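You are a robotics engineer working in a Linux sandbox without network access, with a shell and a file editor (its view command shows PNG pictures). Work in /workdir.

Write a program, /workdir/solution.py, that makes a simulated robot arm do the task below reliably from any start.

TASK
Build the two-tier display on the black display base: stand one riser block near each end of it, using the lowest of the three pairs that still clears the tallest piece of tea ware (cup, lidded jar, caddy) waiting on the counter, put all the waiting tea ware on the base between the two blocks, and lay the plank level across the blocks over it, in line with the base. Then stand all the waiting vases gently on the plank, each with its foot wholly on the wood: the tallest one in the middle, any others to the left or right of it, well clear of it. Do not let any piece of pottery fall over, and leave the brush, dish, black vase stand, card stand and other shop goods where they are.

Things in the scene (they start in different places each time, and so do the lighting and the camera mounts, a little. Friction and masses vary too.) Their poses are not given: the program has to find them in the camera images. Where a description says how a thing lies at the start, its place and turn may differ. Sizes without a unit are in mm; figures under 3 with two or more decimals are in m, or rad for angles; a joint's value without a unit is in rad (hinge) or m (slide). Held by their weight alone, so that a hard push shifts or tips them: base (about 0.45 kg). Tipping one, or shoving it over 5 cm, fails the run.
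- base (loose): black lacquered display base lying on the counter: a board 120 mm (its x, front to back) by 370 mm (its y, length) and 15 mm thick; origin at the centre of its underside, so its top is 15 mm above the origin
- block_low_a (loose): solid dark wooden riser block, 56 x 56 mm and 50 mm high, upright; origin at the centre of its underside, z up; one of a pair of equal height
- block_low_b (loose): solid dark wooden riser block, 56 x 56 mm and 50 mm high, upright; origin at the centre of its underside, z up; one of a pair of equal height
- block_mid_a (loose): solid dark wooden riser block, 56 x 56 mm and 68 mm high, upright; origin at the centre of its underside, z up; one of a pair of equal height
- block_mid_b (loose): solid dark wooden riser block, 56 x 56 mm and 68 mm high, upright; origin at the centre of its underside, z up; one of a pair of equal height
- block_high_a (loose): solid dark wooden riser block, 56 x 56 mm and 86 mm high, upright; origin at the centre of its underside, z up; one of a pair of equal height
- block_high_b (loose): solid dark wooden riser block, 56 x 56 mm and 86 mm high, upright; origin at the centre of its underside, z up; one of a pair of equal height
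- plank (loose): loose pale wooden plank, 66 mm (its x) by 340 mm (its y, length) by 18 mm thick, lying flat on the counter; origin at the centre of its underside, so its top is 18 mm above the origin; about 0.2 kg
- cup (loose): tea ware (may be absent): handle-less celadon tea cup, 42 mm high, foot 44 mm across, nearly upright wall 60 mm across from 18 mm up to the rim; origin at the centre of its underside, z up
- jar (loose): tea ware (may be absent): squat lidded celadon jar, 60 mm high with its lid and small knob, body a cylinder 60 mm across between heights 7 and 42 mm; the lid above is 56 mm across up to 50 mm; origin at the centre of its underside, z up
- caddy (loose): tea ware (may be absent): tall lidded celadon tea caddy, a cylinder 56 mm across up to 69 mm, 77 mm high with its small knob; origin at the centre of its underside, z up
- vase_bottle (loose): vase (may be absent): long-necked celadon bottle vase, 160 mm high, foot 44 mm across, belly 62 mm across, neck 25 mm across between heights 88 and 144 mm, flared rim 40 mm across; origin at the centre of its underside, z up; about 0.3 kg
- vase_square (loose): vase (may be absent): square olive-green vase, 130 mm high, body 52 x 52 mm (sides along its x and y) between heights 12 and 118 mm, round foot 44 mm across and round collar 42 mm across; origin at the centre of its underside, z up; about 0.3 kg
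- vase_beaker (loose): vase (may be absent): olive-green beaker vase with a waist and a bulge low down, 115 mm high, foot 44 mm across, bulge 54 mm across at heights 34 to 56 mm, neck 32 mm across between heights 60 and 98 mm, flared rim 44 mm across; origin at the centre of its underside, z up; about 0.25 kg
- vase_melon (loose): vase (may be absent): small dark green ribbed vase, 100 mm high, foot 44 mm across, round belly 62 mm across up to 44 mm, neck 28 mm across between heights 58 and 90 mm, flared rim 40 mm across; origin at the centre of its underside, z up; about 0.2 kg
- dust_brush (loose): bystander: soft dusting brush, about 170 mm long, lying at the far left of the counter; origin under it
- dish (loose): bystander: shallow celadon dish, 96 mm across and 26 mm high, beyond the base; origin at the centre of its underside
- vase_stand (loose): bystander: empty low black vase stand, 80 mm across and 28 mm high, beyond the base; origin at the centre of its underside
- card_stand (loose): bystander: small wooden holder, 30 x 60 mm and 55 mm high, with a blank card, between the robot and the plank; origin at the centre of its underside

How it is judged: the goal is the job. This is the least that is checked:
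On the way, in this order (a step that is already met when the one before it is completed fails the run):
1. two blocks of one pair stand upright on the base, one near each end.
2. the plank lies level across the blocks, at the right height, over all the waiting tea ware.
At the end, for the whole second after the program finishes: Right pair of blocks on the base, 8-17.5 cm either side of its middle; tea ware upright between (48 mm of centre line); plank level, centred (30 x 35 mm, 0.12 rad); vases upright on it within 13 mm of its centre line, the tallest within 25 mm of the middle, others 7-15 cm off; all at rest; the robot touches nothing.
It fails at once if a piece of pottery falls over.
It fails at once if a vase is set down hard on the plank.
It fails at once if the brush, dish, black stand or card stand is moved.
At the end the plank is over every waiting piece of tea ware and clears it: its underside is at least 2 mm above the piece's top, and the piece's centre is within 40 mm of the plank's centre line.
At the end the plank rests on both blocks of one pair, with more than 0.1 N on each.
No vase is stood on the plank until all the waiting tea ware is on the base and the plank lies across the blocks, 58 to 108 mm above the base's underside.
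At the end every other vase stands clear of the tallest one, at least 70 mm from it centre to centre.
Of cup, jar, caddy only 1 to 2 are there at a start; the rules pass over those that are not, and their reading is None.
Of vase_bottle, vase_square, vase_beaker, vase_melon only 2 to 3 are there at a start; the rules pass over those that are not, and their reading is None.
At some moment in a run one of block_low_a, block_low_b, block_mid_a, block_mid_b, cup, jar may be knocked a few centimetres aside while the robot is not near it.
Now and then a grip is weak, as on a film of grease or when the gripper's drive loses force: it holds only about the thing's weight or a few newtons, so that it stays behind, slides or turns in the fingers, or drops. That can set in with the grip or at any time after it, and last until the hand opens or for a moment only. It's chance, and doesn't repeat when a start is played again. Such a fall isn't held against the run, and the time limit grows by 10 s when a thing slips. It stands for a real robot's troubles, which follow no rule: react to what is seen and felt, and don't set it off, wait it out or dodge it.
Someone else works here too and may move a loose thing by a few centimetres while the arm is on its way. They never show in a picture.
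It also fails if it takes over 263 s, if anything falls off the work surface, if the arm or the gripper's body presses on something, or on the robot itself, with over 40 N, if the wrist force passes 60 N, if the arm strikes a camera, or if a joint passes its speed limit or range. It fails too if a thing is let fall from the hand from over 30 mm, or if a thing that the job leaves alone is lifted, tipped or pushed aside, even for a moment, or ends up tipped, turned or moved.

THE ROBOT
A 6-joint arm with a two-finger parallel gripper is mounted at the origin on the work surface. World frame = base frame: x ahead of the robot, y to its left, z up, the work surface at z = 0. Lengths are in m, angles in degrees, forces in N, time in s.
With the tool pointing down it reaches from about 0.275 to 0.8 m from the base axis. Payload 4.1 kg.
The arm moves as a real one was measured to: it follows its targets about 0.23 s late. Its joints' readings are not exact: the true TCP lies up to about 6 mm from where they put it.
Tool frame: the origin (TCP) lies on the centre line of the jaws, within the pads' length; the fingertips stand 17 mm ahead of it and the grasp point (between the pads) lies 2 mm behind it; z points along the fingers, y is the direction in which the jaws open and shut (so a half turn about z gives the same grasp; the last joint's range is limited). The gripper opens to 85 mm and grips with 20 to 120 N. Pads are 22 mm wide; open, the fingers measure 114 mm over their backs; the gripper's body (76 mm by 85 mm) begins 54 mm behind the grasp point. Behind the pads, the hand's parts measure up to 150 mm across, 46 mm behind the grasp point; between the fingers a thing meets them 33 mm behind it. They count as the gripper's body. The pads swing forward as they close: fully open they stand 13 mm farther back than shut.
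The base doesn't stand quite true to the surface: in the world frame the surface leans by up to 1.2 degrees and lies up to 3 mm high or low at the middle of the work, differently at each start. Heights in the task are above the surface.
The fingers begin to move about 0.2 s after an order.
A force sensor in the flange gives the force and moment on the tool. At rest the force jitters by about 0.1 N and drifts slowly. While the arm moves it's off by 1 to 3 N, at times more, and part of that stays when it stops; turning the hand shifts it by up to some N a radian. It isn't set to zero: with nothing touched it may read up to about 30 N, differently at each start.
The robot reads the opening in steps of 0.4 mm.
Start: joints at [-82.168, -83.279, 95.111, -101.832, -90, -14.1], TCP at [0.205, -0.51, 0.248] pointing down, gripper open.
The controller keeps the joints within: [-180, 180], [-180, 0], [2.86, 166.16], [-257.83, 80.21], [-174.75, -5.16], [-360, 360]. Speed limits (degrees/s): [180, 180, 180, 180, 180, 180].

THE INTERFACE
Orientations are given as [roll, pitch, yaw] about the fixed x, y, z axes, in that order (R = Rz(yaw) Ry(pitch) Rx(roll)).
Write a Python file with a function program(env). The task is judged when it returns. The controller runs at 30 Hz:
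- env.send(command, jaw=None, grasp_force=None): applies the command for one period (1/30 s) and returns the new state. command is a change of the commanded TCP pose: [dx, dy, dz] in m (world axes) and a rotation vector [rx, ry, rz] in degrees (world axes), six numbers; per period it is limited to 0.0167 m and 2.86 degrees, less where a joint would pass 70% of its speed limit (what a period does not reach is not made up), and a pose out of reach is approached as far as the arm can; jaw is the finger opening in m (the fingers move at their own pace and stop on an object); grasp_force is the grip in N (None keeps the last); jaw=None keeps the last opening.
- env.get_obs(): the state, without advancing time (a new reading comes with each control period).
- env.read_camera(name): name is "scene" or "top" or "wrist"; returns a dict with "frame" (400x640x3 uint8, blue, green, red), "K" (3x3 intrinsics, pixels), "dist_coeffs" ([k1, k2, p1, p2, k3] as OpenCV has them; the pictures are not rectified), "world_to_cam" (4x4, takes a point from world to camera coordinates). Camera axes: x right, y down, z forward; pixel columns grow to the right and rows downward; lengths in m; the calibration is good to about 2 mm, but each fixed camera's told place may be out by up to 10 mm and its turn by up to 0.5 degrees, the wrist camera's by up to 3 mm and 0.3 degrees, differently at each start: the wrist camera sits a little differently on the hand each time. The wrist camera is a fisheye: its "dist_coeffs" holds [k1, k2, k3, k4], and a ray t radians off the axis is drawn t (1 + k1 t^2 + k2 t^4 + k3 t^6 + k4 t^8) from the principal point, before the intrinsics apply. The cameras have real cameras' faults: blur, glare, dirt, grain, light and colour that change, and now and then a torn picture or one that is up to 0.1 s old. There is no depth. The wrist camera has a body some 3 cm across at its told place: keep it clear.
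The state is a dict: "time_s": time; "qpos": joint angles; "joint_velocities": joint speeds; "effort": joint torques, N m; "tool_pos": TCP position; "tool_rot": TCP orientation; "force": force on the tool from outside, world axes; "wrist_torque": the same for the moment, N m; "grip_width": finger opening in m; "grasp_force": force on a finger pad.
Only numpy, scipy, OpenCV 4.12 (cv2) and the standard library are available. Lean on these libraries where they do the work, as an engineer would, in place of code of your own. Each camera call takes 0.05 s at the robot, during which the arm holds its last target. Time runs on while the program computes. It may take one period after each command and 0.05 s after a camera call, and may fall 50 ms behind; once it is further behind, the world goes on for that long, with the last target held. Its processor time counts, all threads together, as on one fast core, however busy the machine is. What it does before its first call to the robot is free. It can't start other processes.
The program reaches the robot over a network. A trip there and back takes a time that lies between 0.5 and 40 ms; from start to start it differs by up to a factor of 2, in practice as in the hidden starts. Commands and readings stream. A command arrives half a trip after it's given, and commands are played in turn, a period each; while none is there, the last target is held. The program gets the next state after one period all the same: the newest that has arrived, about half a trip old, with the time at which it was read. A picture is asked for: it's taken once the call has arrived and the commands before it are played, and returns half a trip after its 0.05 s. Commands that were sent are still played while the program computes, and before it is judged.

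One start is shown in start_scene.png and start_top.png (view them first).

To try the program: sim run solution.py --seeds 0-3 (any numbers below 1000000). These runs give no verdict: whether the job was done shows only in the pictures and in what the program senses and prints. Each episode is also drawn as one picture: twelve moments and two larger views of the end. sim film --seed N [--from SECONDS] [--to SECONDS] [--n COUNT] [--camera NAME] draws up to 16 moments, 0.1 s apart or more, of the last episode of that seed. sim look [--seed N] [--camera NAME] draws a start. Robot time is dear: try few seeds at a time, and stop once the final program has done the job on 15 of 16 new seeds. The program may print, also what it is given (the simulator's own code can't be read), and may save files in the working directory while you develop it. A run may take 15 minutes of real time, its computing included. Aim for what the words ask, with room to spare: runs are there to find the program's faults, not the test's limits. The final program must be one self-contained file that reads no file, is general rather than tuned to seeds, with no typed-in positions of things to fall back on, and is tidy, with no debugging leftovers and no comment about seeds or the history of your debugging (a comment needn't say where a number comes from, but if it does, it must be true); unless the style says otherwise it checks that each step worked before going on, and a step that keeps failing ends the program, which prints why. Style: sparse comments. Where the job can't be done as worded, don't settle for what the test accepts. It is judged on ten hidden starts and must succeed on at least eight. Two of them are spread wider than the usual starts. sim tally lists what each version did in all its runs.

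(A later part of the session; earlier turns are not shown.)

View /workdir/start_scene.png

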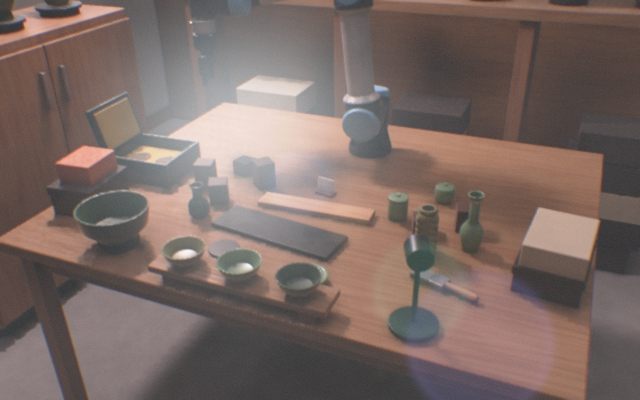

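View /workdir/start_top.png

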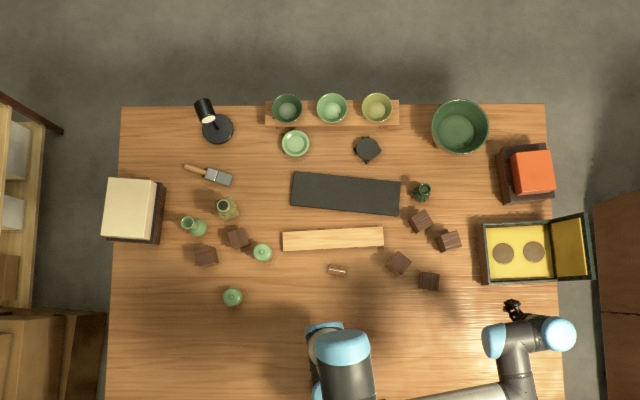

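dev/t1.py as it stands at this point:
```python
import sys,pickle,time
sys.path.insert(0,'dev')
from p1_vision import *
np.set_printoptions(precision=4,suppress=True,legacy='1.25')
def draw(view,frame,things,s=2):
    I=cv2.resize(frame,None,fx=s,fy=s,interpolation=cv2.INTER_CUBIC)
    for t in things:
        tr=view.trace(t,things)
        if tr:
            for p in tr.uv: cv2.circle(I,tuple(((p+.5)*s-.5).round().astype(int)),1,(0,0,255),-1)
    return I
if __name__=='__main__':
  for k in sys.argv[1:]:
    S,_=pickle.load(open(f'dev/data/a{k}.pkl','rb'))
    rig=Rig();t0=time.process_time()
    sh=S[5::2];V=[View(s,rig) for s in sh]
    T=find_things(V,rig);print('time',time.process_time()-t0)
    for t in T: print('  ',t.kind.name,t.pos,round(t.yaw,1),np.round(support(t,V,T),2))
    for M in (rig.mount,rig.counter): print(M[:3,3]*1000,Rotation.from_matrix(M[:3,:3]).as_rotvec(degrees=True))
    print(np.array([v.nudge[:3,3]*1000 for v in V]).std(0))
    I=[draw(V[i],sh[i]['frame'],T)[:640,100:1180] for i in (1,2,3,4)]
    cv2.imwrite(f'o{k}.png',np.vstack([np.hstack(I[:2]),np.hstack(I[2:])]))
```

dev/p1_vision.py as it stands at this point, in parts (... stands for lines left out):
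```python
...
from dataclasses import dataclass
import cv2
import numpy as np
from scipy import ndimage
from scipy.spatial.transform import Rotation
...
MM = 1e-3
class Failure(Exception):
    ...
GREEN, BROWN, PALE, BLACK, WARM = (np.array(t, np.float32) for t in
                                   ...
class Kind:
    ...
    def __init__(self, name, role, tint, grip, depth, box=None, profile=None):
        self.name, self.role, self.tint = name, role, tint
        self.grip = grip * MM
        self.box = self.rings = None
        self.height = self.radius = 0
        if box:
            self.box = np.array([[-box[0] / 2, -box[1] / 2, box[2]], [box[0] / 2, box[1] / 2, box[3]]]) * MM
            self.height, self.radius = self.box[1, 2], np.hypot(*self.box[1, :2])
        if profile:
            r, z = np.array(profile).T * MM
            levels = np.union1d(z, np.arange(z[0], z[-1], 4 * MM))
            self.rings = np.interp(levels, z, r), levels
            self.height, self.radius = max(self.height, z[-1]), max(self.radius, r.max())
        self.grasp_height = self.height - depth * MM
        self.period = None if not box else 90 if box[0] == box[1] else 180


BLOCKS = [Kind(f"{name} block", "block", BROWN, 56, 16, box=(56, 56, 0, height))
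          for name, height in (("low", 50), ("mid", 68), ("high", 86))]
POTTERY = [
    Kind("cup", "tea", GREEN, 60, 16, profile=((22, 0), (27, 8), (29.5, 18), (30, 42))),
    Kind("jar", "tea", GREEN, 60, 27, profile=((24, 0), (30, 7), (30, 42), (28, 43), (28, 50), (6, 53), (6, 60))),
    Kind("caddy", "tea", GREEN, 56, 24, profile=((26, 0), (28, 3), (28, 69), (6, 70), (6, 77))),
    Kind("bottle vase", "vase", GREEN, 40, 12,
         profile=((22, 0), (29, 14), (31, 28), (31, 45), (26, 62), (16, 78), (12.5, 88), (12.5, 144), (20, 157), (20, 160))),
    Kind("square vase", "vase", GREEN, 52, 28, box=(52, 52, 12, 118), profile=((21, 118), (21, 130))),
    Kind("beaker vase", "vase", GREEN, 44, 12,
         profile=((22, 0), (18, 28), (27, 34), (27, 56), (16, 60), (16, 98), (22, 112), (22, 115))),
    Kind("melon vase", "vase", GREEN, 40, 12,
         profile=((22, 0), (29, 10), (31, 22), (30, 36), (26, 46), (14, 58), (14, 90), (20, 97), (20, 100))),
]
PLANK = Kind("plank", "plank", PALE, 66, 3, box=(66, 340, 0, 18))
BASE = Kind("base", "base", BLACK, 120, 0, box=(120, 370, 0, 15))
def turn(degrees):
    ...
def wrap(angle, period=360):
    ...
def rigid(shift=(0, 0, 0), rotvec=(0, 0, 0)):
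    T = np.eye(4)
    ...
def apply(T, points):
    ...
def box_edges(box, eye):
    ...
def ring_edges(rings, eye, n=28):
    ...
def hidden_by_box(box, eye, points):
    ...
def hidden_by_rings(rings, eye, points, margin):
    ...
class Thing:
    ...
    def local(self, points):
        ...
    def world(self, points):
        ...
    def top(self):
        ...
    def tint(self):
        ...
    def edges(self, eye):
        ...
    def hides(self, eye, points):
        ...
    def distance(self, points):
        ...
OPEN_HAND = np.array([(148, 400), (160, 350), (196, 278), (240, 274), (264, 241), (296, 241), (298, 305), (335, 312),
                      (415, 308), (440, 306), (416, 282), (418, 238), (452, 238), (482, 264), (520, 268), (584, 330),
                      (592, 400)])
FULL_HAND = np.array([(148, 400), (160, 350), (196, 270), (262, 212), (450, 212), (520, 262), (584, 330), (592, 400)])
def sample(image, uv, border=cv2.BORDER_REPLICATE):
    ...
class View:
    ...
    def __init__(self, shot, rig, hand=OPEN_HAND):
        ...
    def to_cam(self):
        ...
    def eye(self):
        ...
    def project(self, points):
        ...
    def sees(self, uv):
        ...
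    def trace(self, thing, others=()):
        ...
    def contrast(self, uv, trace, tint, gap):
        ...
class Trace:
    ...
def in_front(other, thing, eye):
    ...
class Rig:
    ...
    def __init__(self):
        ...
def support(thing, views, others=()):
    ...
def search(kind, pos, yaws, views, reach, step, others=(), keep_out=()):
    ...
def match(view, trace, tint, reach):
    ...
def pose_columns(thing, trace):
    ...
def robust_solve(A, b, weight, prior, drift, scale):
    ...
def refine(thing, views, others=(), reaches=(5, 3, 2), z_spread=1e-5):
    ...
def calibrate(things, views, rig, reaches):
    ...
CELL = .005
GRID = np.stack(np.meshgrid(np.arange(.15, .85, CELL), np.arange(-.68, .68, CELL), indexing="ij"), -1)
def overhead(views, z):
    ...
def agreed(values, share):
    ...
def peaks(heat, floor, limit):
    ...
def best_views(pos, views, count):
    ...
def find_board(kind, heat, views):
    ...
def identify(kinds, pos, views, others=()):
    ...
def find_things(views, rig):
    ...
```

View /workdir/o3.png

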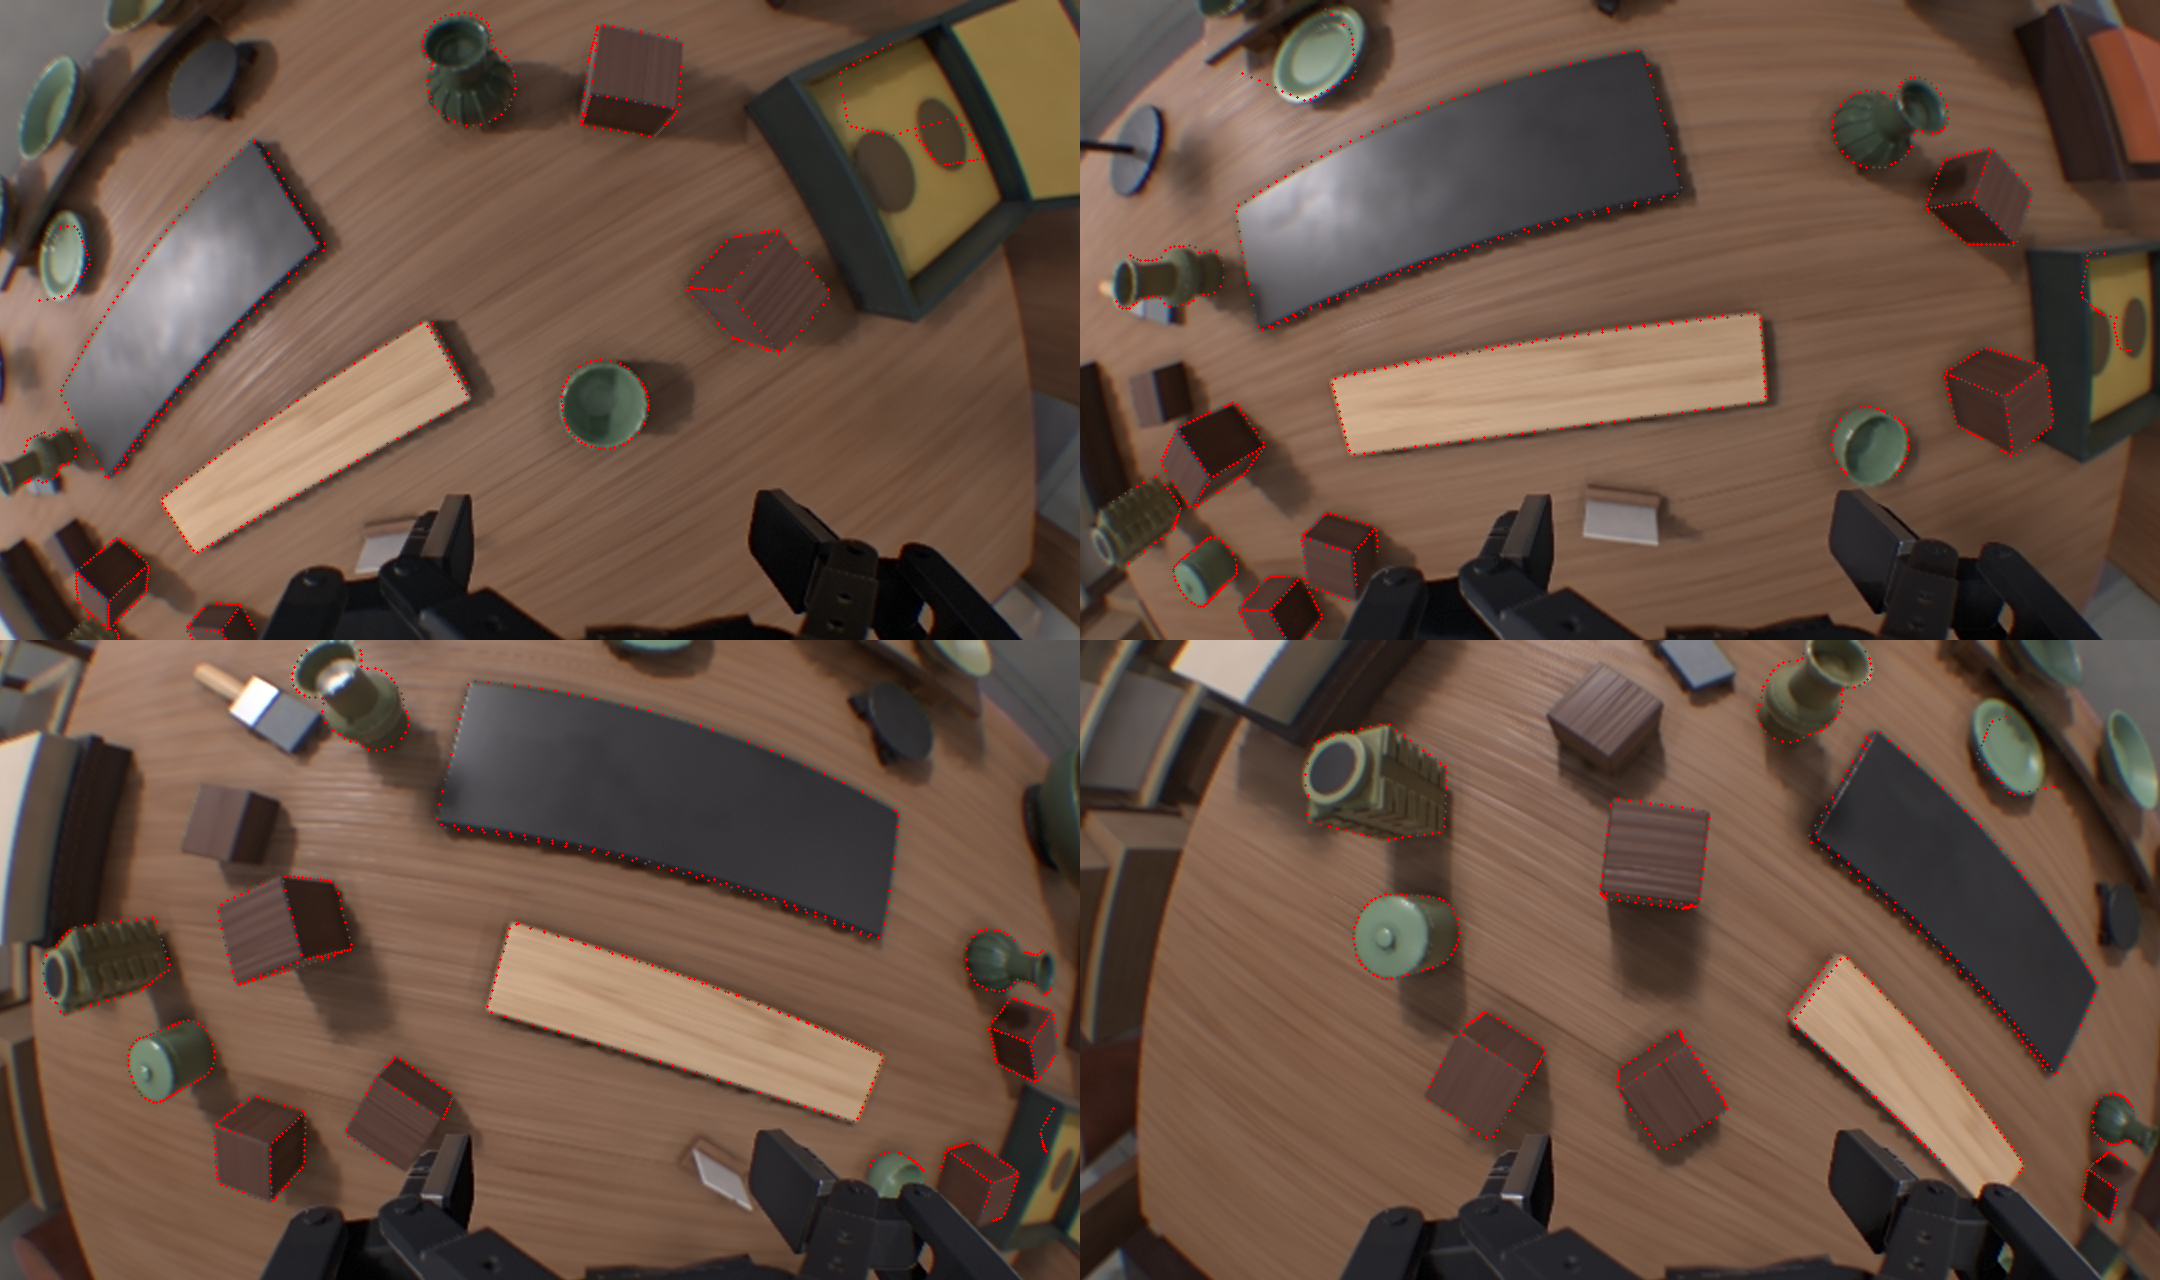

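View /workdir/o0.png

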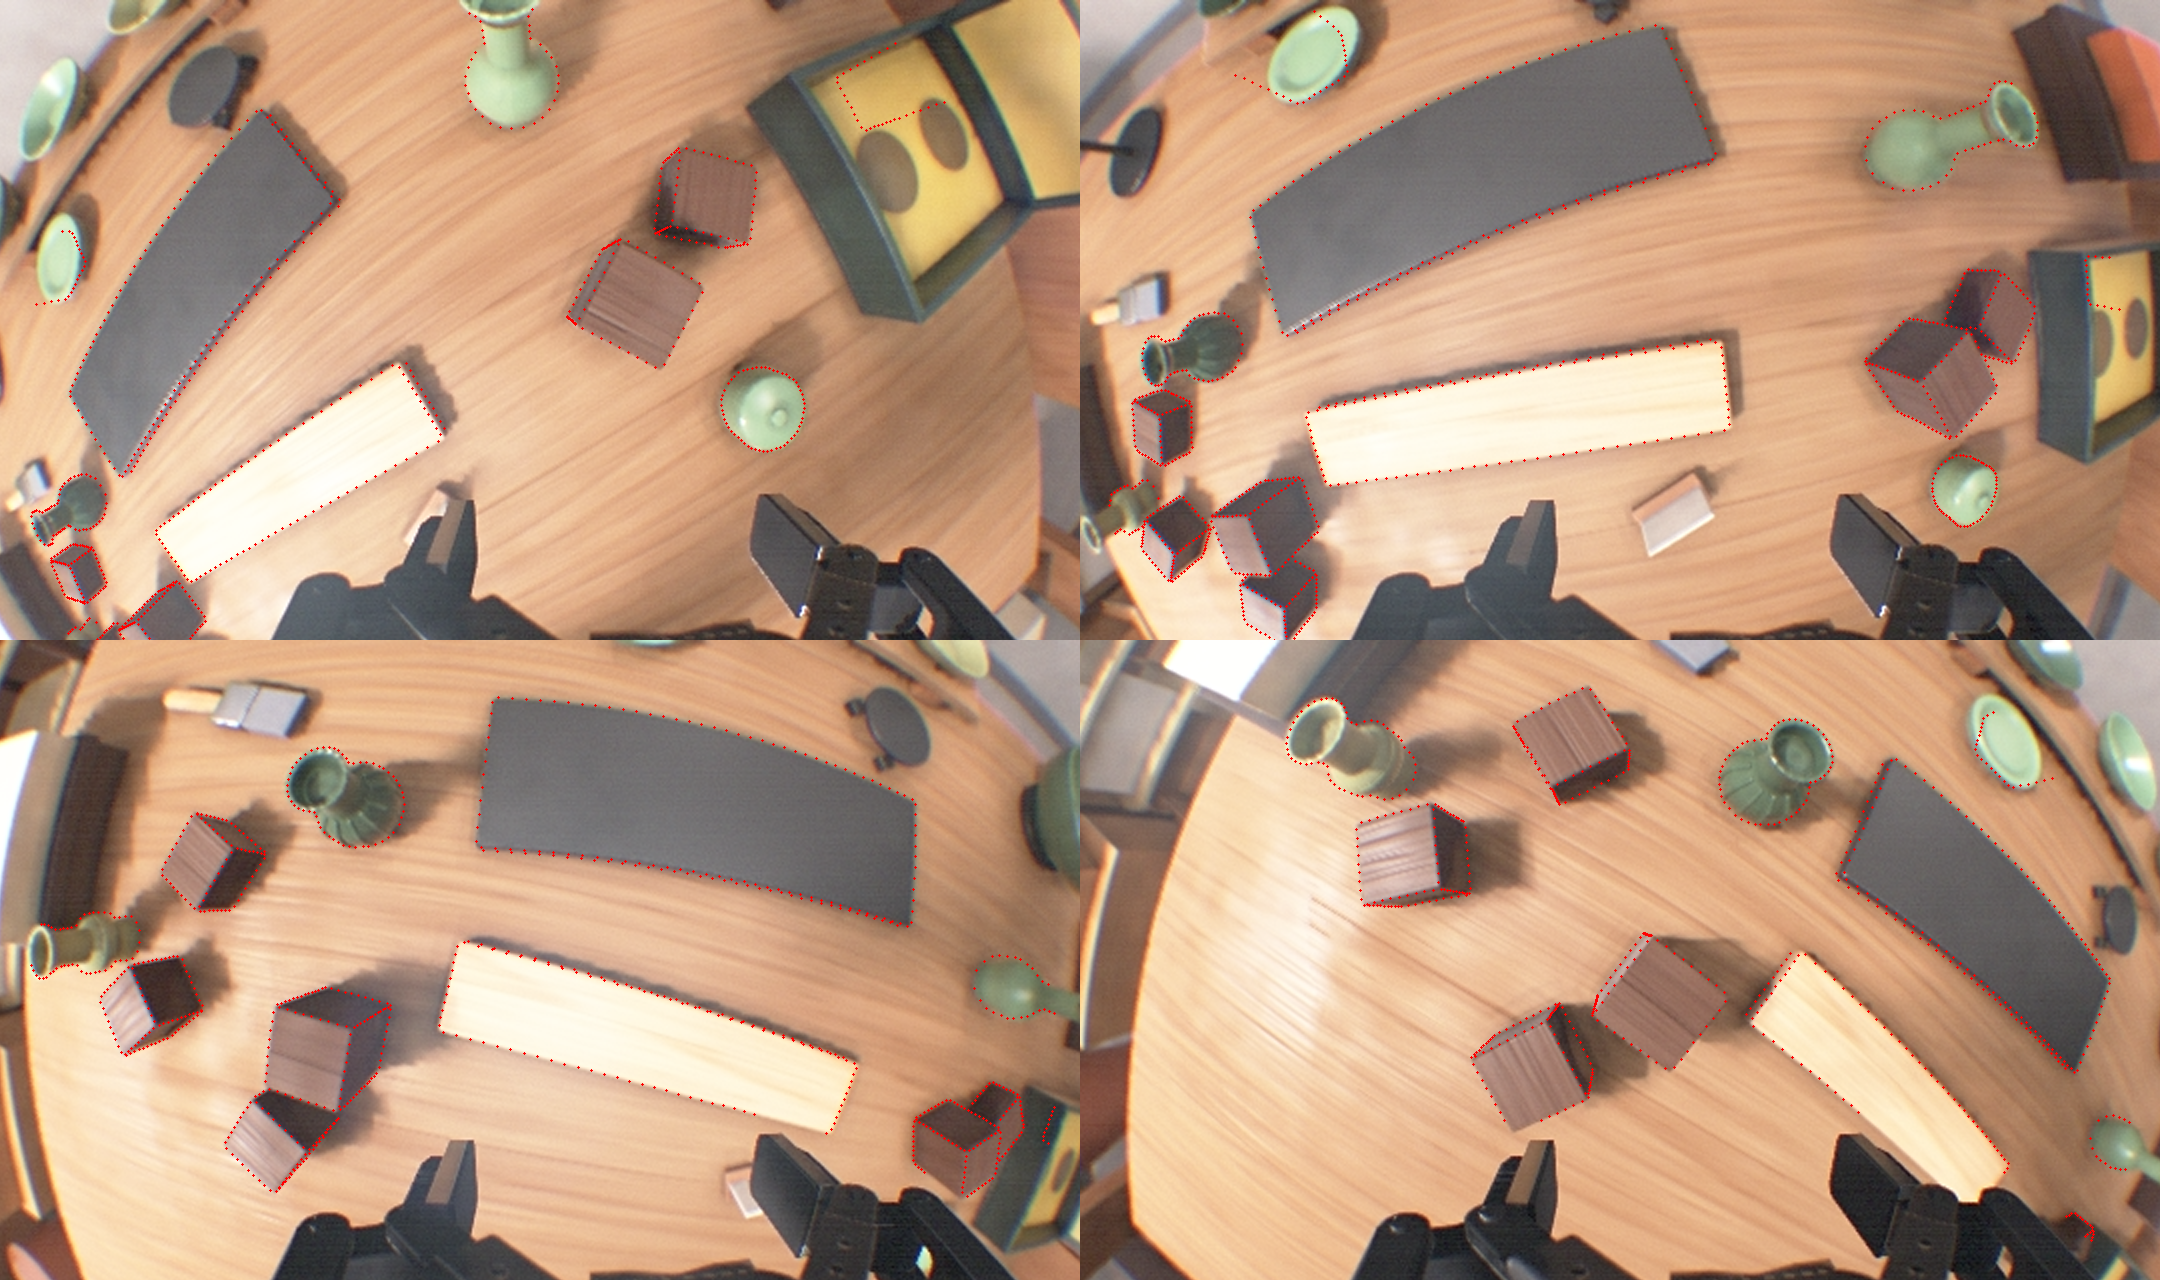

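```bash
cd /workdir; cat > dev/t2.py <<'E'
import sys,pickle,io,contextlib
sys.path.insert(0,'dev')
from t1 import *
rows={}
for k in range(6):
    S,_=pickle.load(open(f'dev/data/a{k}.pkl','rb'))
    rig=Rig();sh=S[5::2];V=[View(s,rig) for s in sh]
    with contextlib.redirect_stdout(io.StringIO()): T=find_things(V,rig)
    print(k,[(t.kind.name,t.pos.round(2)[:2].tolist(),round(t.score,2)) for t in T if t.kind.role in('tea','vase')])
    for M in (rig.mount,): print(M[:3,3]*1000,Rotation.from_matrix(M[:3,:3]).as_rotvec(degrees=True))
    for t in T:
        if t.kind.role in('tea','vase') and t.pos[0]<.72 and abs(t.pos[1])<.56 and t.kind.box is None:
            if (k,t.kind.name)==(0,'cup'): t.kind=POTTERY[1];refine(t,V)
            c=[]
            for v,s in zip(V,sh):
                tr=v.trace(t,T)
                if tr and tr.share>.95:
                    d=t.pos+[0,0,t.kind.height/2]-v.eye; c.append((abs(np.degrees(np.arctan2(np.hypot(*d[:2]),-d[2]))-48),v,s,d))
            for _,v,s,d in sorted(c,key=lambda a:a[0])[:2]:
                n=np.linalg.norm(d);d=d/n;x=np.cross(d,[0,0,1]);x/=np.linalg.norm(x);y=np.cross(d,x)
                g=(np.arange(300)-150)*.00055
                P=v.eye+d*n+g[None,:,None]*x+g[:,None,None]*y
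                I=cv2.remap(s['frame'],v.project(P).astype(np.float32),None,cv2.INTER_CUBIC)
                I=np.clip(I*(150/np.median(I[...,2])),0,255).astype(np.uint8)
                p=t.edges(v.eye)[0]-v.eye;p=p/(p@d)[:,None]*n
                for a in p: cv2.circle(I,(int(round(a@x/.00055+150)),int(round(a@y/.00055+150))),1,(0,0,255),-1)
                rows.setdefault(t.kind.name,[]).append(I)
cv2.imwrite('m.png',np.vstack([np.hstack((r+[r[0]*0]*6)[:6]) for r in rows.values()]))
E
OMP_NUM_THREADS=1 python3 dev/t2.py
```

View /workdir/m.png

```text
0 [('cup', [0.31, -0.37], 0.65), ('bottle vase', [0.61, -0.33], 0.53), ('melon vase', [0.59, 0.28], 0.47), ('square vase', [0.8, 0.11], 0.47), ('square vase', [0.48, -0.61], 0.42), ('beaker vase', [0.47, 0.53], 0.41)]
[-2.1249  4.5251  0.8904] [ 0.1433  0.2575 -0.316 ]
1 [('cup', [0.37, 0.23], 0.59), ('bottle vase', [0.39, 0.47], 0.57), ('melon vase', [0.61, -0.3], 0.53), ('square vase', [0.79, 0.09], 0.48), ('square vase', [0.48, -0.61], 0.43)]
[-4.8944  3.5174 -0.5626] [ 0.0747  0.399  -0.2019]
2 [('bottle vase', [0.56, -0.37], 0.59), ('cup', [0.47, 0.37], 0.58), ('melon vase', [0.53, 0.29], 0.43), ('square vase', [0.77, 0.16], 0.4), ('bottle vase', [0.48, -0.61], 0.37)]
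[-2.3574  4.0818  1.3717] [ 0.1474  0.4207 -0.1183]
3 [('cup', [0.38, -0.26], 0.69), ('caddy', [0.37, 0.43], 0.66), ('melon vase', [0.62, -0.31], 0.56), ('square vase', [0.45, 0.49], 0.54), ('beaker vase', [0.66, 0.29], 0.5), ('square vase', [0.8, 0.1], 0.47), ('square vase', [0.48, -0.61], 0.39)]
[-2.9151  2.0936  2.2932] [ 0.1324  0.297  -0.2259]
4 [('jar', [0.41, -0.43], 0.66), ('square vase', [0.5, 0.51], 0.59), ('beaker vase', [0.63, -0.28], 0.54), ('square vase', [0.79, 0.13], 0.46), ('square vase', [0.48, -0.61], 0.46)]
[-3.0312  1.9913 -0.2192] [ 0.0931  0.4755 -0.2447]
5 [('caddy', [0.56, 0.4], 0.67), ('jar', [0.37, 0.43], 0.65), ('bottle vase', [0.64, -0.3], 0.62), ('square vase', [0.65, 0.29], 0.57), ('melon vase', [0.5, 0.49], 0.57), ('square vase', [0.8, 0.09], 0.53), ('square vase', [0.48, -0.62], 0.45)]
[-1.9316  0.6849  0.8398] [ 0.1619  0.345  -0.1363]
```

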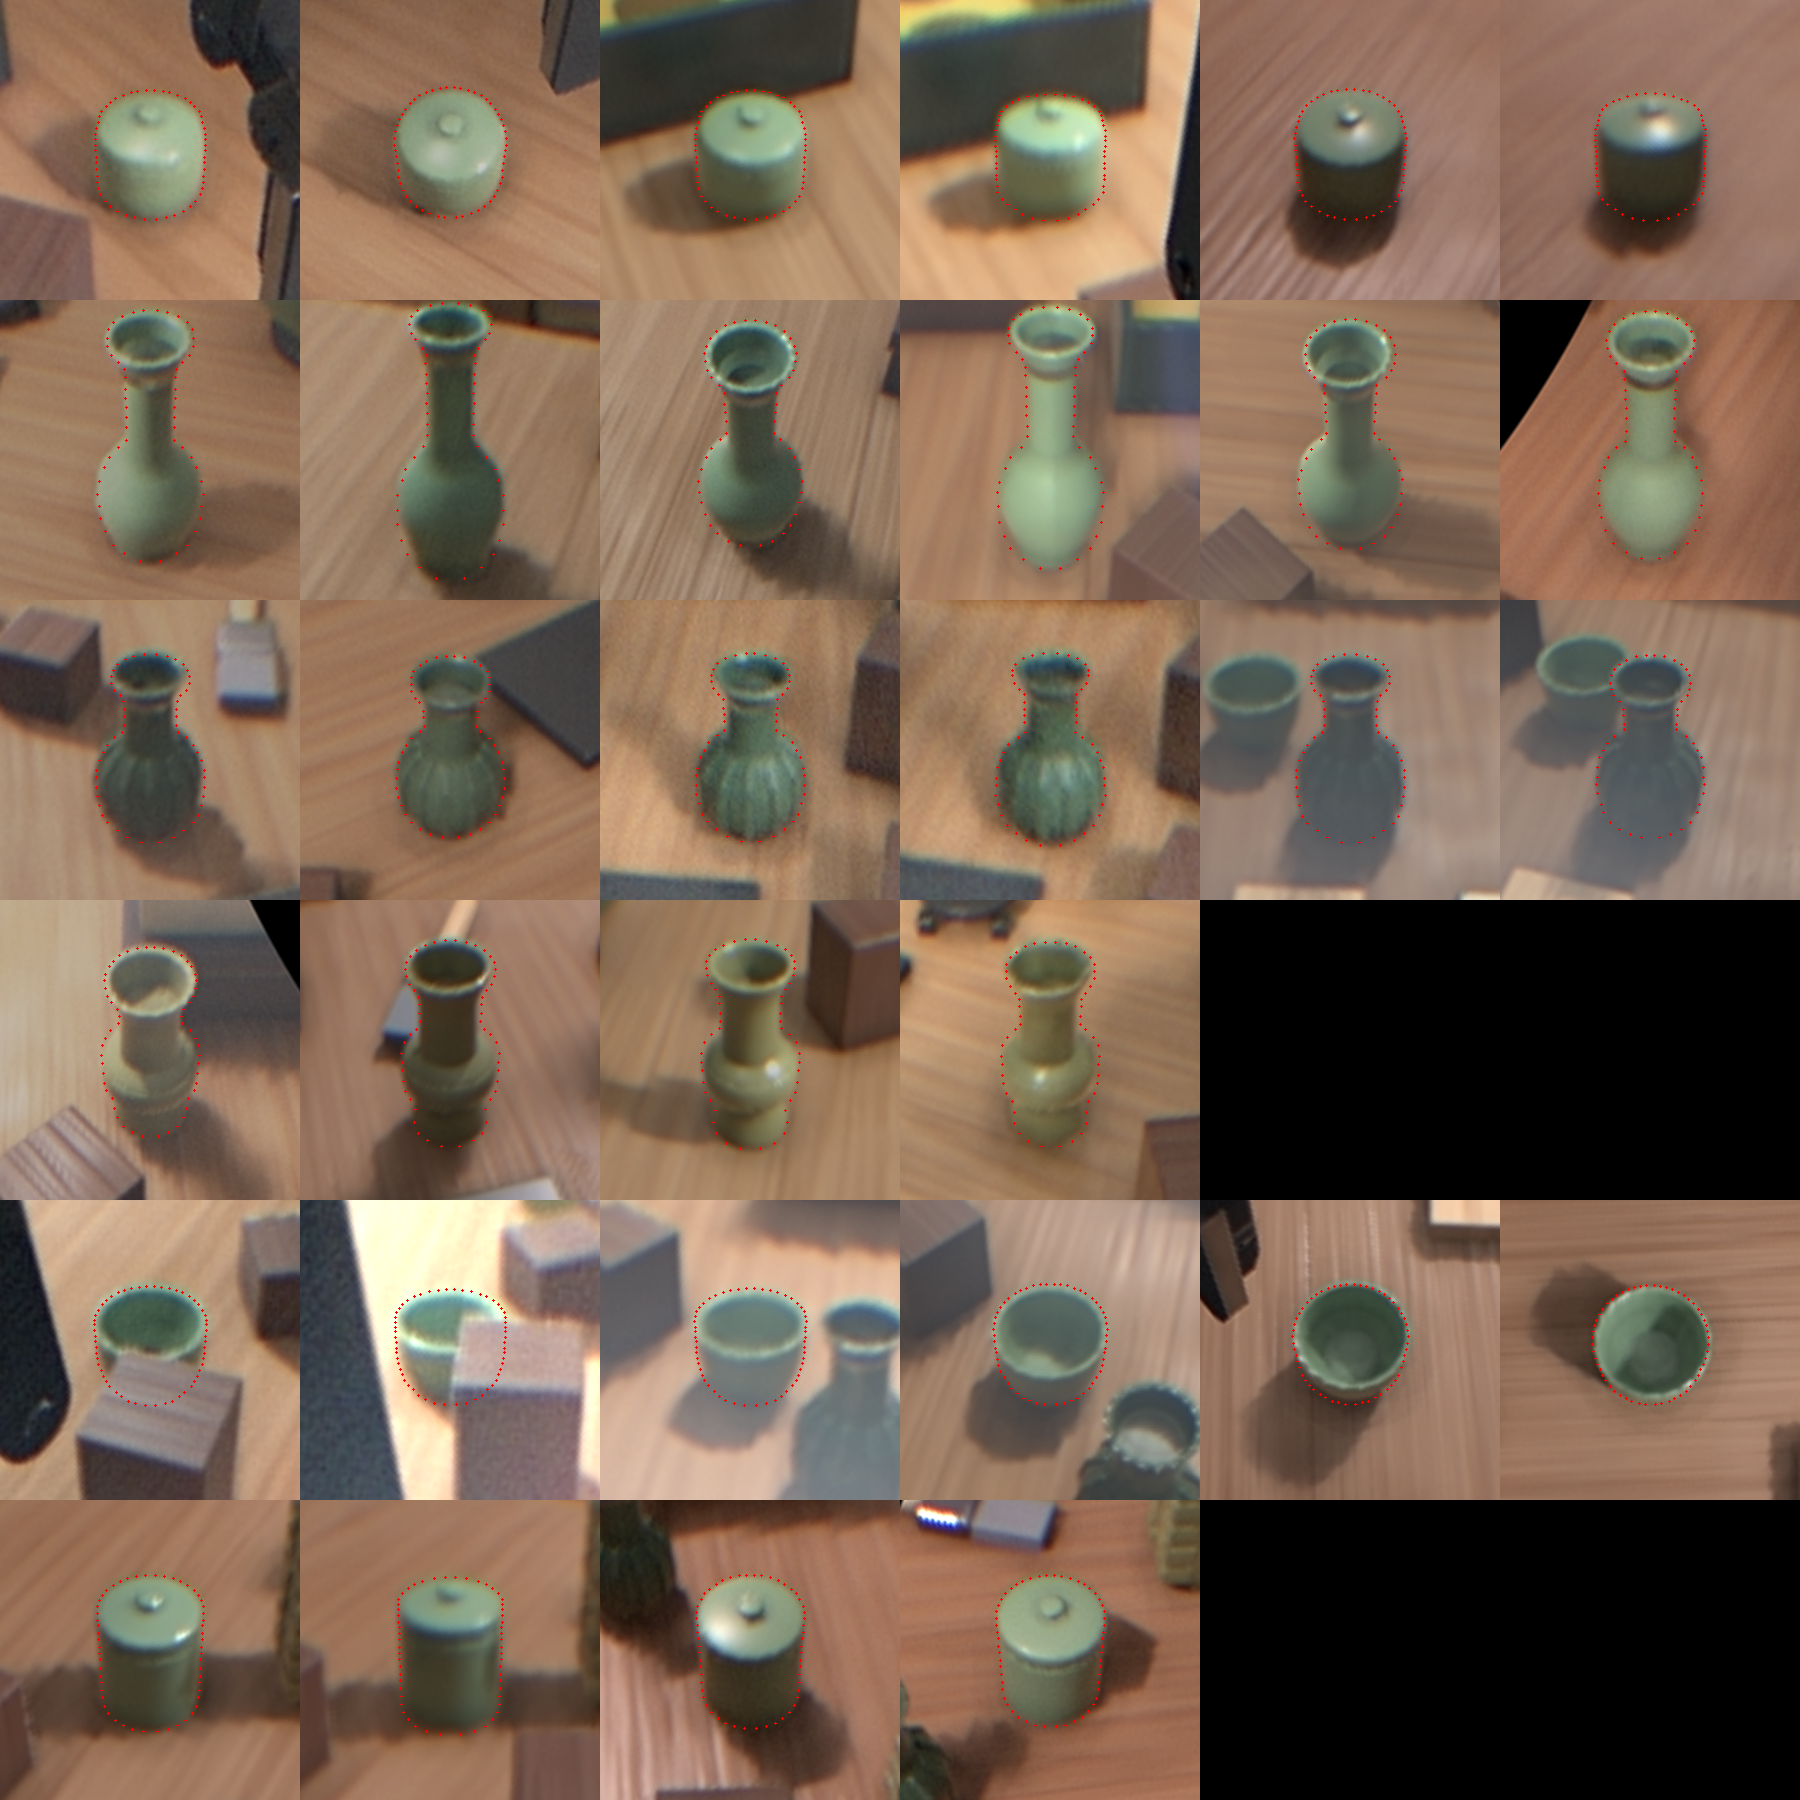

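```bash
cd /workdir; python3 - <<'E'
s=open('dev/p1_vision.py').read()
s=s.replace("((24, 0), (30, 7), (30, 42), (28, 43), (28, 50), (6, 53), (6, 60))","((24, 0), (30, 7), (30, 42), (28, 47), (6, 53), (6, 60))")
s=s.replace("((22, 0), (27, 8), (29.5, 18), (30, 42))","((21, 0), (25, 7), (28.5, 18), (30, 42))")
s=s.replace("((26, 0), (28, 3), (28, 69), (6, 70), (6, 77))","((26, 0), (28, 3), (28, 67), (6, 71), (6, 77))")
s=s.replace("(29, 14), (31, 28), (31, 45), (26, 62), (16, 78), (12.5, 88)","(27, 14), (31, 32), (31, 45), (26, 64), (16, 79), (12.5, 88)")
open('dev/p1_vision.py','w').write(s)
E
cat > dev/t3.py <<'E'
import sys,pickle,io,contextlib
sys.path.insert(0,'dev')
from t1 import *
a=np.linspace(0,2*np.pi,24,endpoint=False);C=np.c_[np.cos(a),np.sin(a),0*a]
out=[]
for k in range(6):
    S,_=pickle.load(open(f'dev/data/a{k}.pkl','rb'))
    rig=Rig();sh=S[5::2];V=[View(s,rig) for s in sh]
    with contextlib.redirect_stdout(io.StringIO()): T=find_things(V,rig)
    for t in T:
        if t.kind.name in('cup','jar'):
            F=identify(POTTERY[:2],t.pos,V,[x for x in T if x is not t]);print(k,[(f.kind.name,round(f.score,3)) for f in F])
            cup,jar=sorted(F,key=lambda f:f.kind.name)
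            r=[];q=[]
            for v in best_views(t.pos,V,4):
                L=lambda P:sample(v.colour,v.project(P))[...,0]
                r.append(np.median(L(cup.pos+C*.028+[0,0,.042])-L(cup.pos+C*.022+[0,0,.042])))
                q.append(np.median(abs(L(jar.pos+C*.004+[0,0,.057])-L(jar.pos+C*.008+[0,0,.057]))))
            print('   rim',np.round(r,2),'knob',np.round(q,2))
    lv=overhead(V,.035)
    odd=np.maximum.reduce([abs(lv[...,1])/.35,-lv[...,2]/.3,abs(lv[...,0])/.7])
    out.append(np.hstack([np.clip(agreed(odd,s)*100,0,255)[::-1,::-1] for s in (.1,.3)]))
cv2.imwrite('m.png',cv2.resize(np.vstack(out),None,fx=2,fy=2))
E
OMP_NUM_THREADS=1 python3 dev/t3.py
```

View /workdir/m.png

```text
0 [('jar', 0.651), ('cup', 0.644)]
   rim [-0.18 -0.1  -0.1 ] knob [0.08 0.08 0.05]
1 [('cup', 0.627), ('jar', 0.531)]
   rim [0.22 0.28 0.43 0.05] knob [0.07 0.08 0.02 0.02]
2 [('cup', 0.63), ('jar', 0.586)]
   rim [0.26 0.37 0.22 0.27] knob [0.05 0.04 0.05 0.01]
3 [('cup', 0.696), ('jar', 0.609)]
   rim [0.22 0.31 0.08] knob [0.04 0.01 0.02]
4 [('jar', 0.664), ('cup', 0.637)]
   rim [-0.16 -0.22 -0.18 -0.12] knob [0.09 0.06 0.04 0.06]
5 [('jar', 0.664), ('cup', 0.649)]
   rim [-0.15 -0.22 -0.11 -0.11] knob [0.14 0.13 0.12 0.1 ]
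[ WARN:0@15.475] global loadsave.cpp:1063 imwrite_ Unsupported depth image for selected encoder is fallbacked to CV_8U.
```

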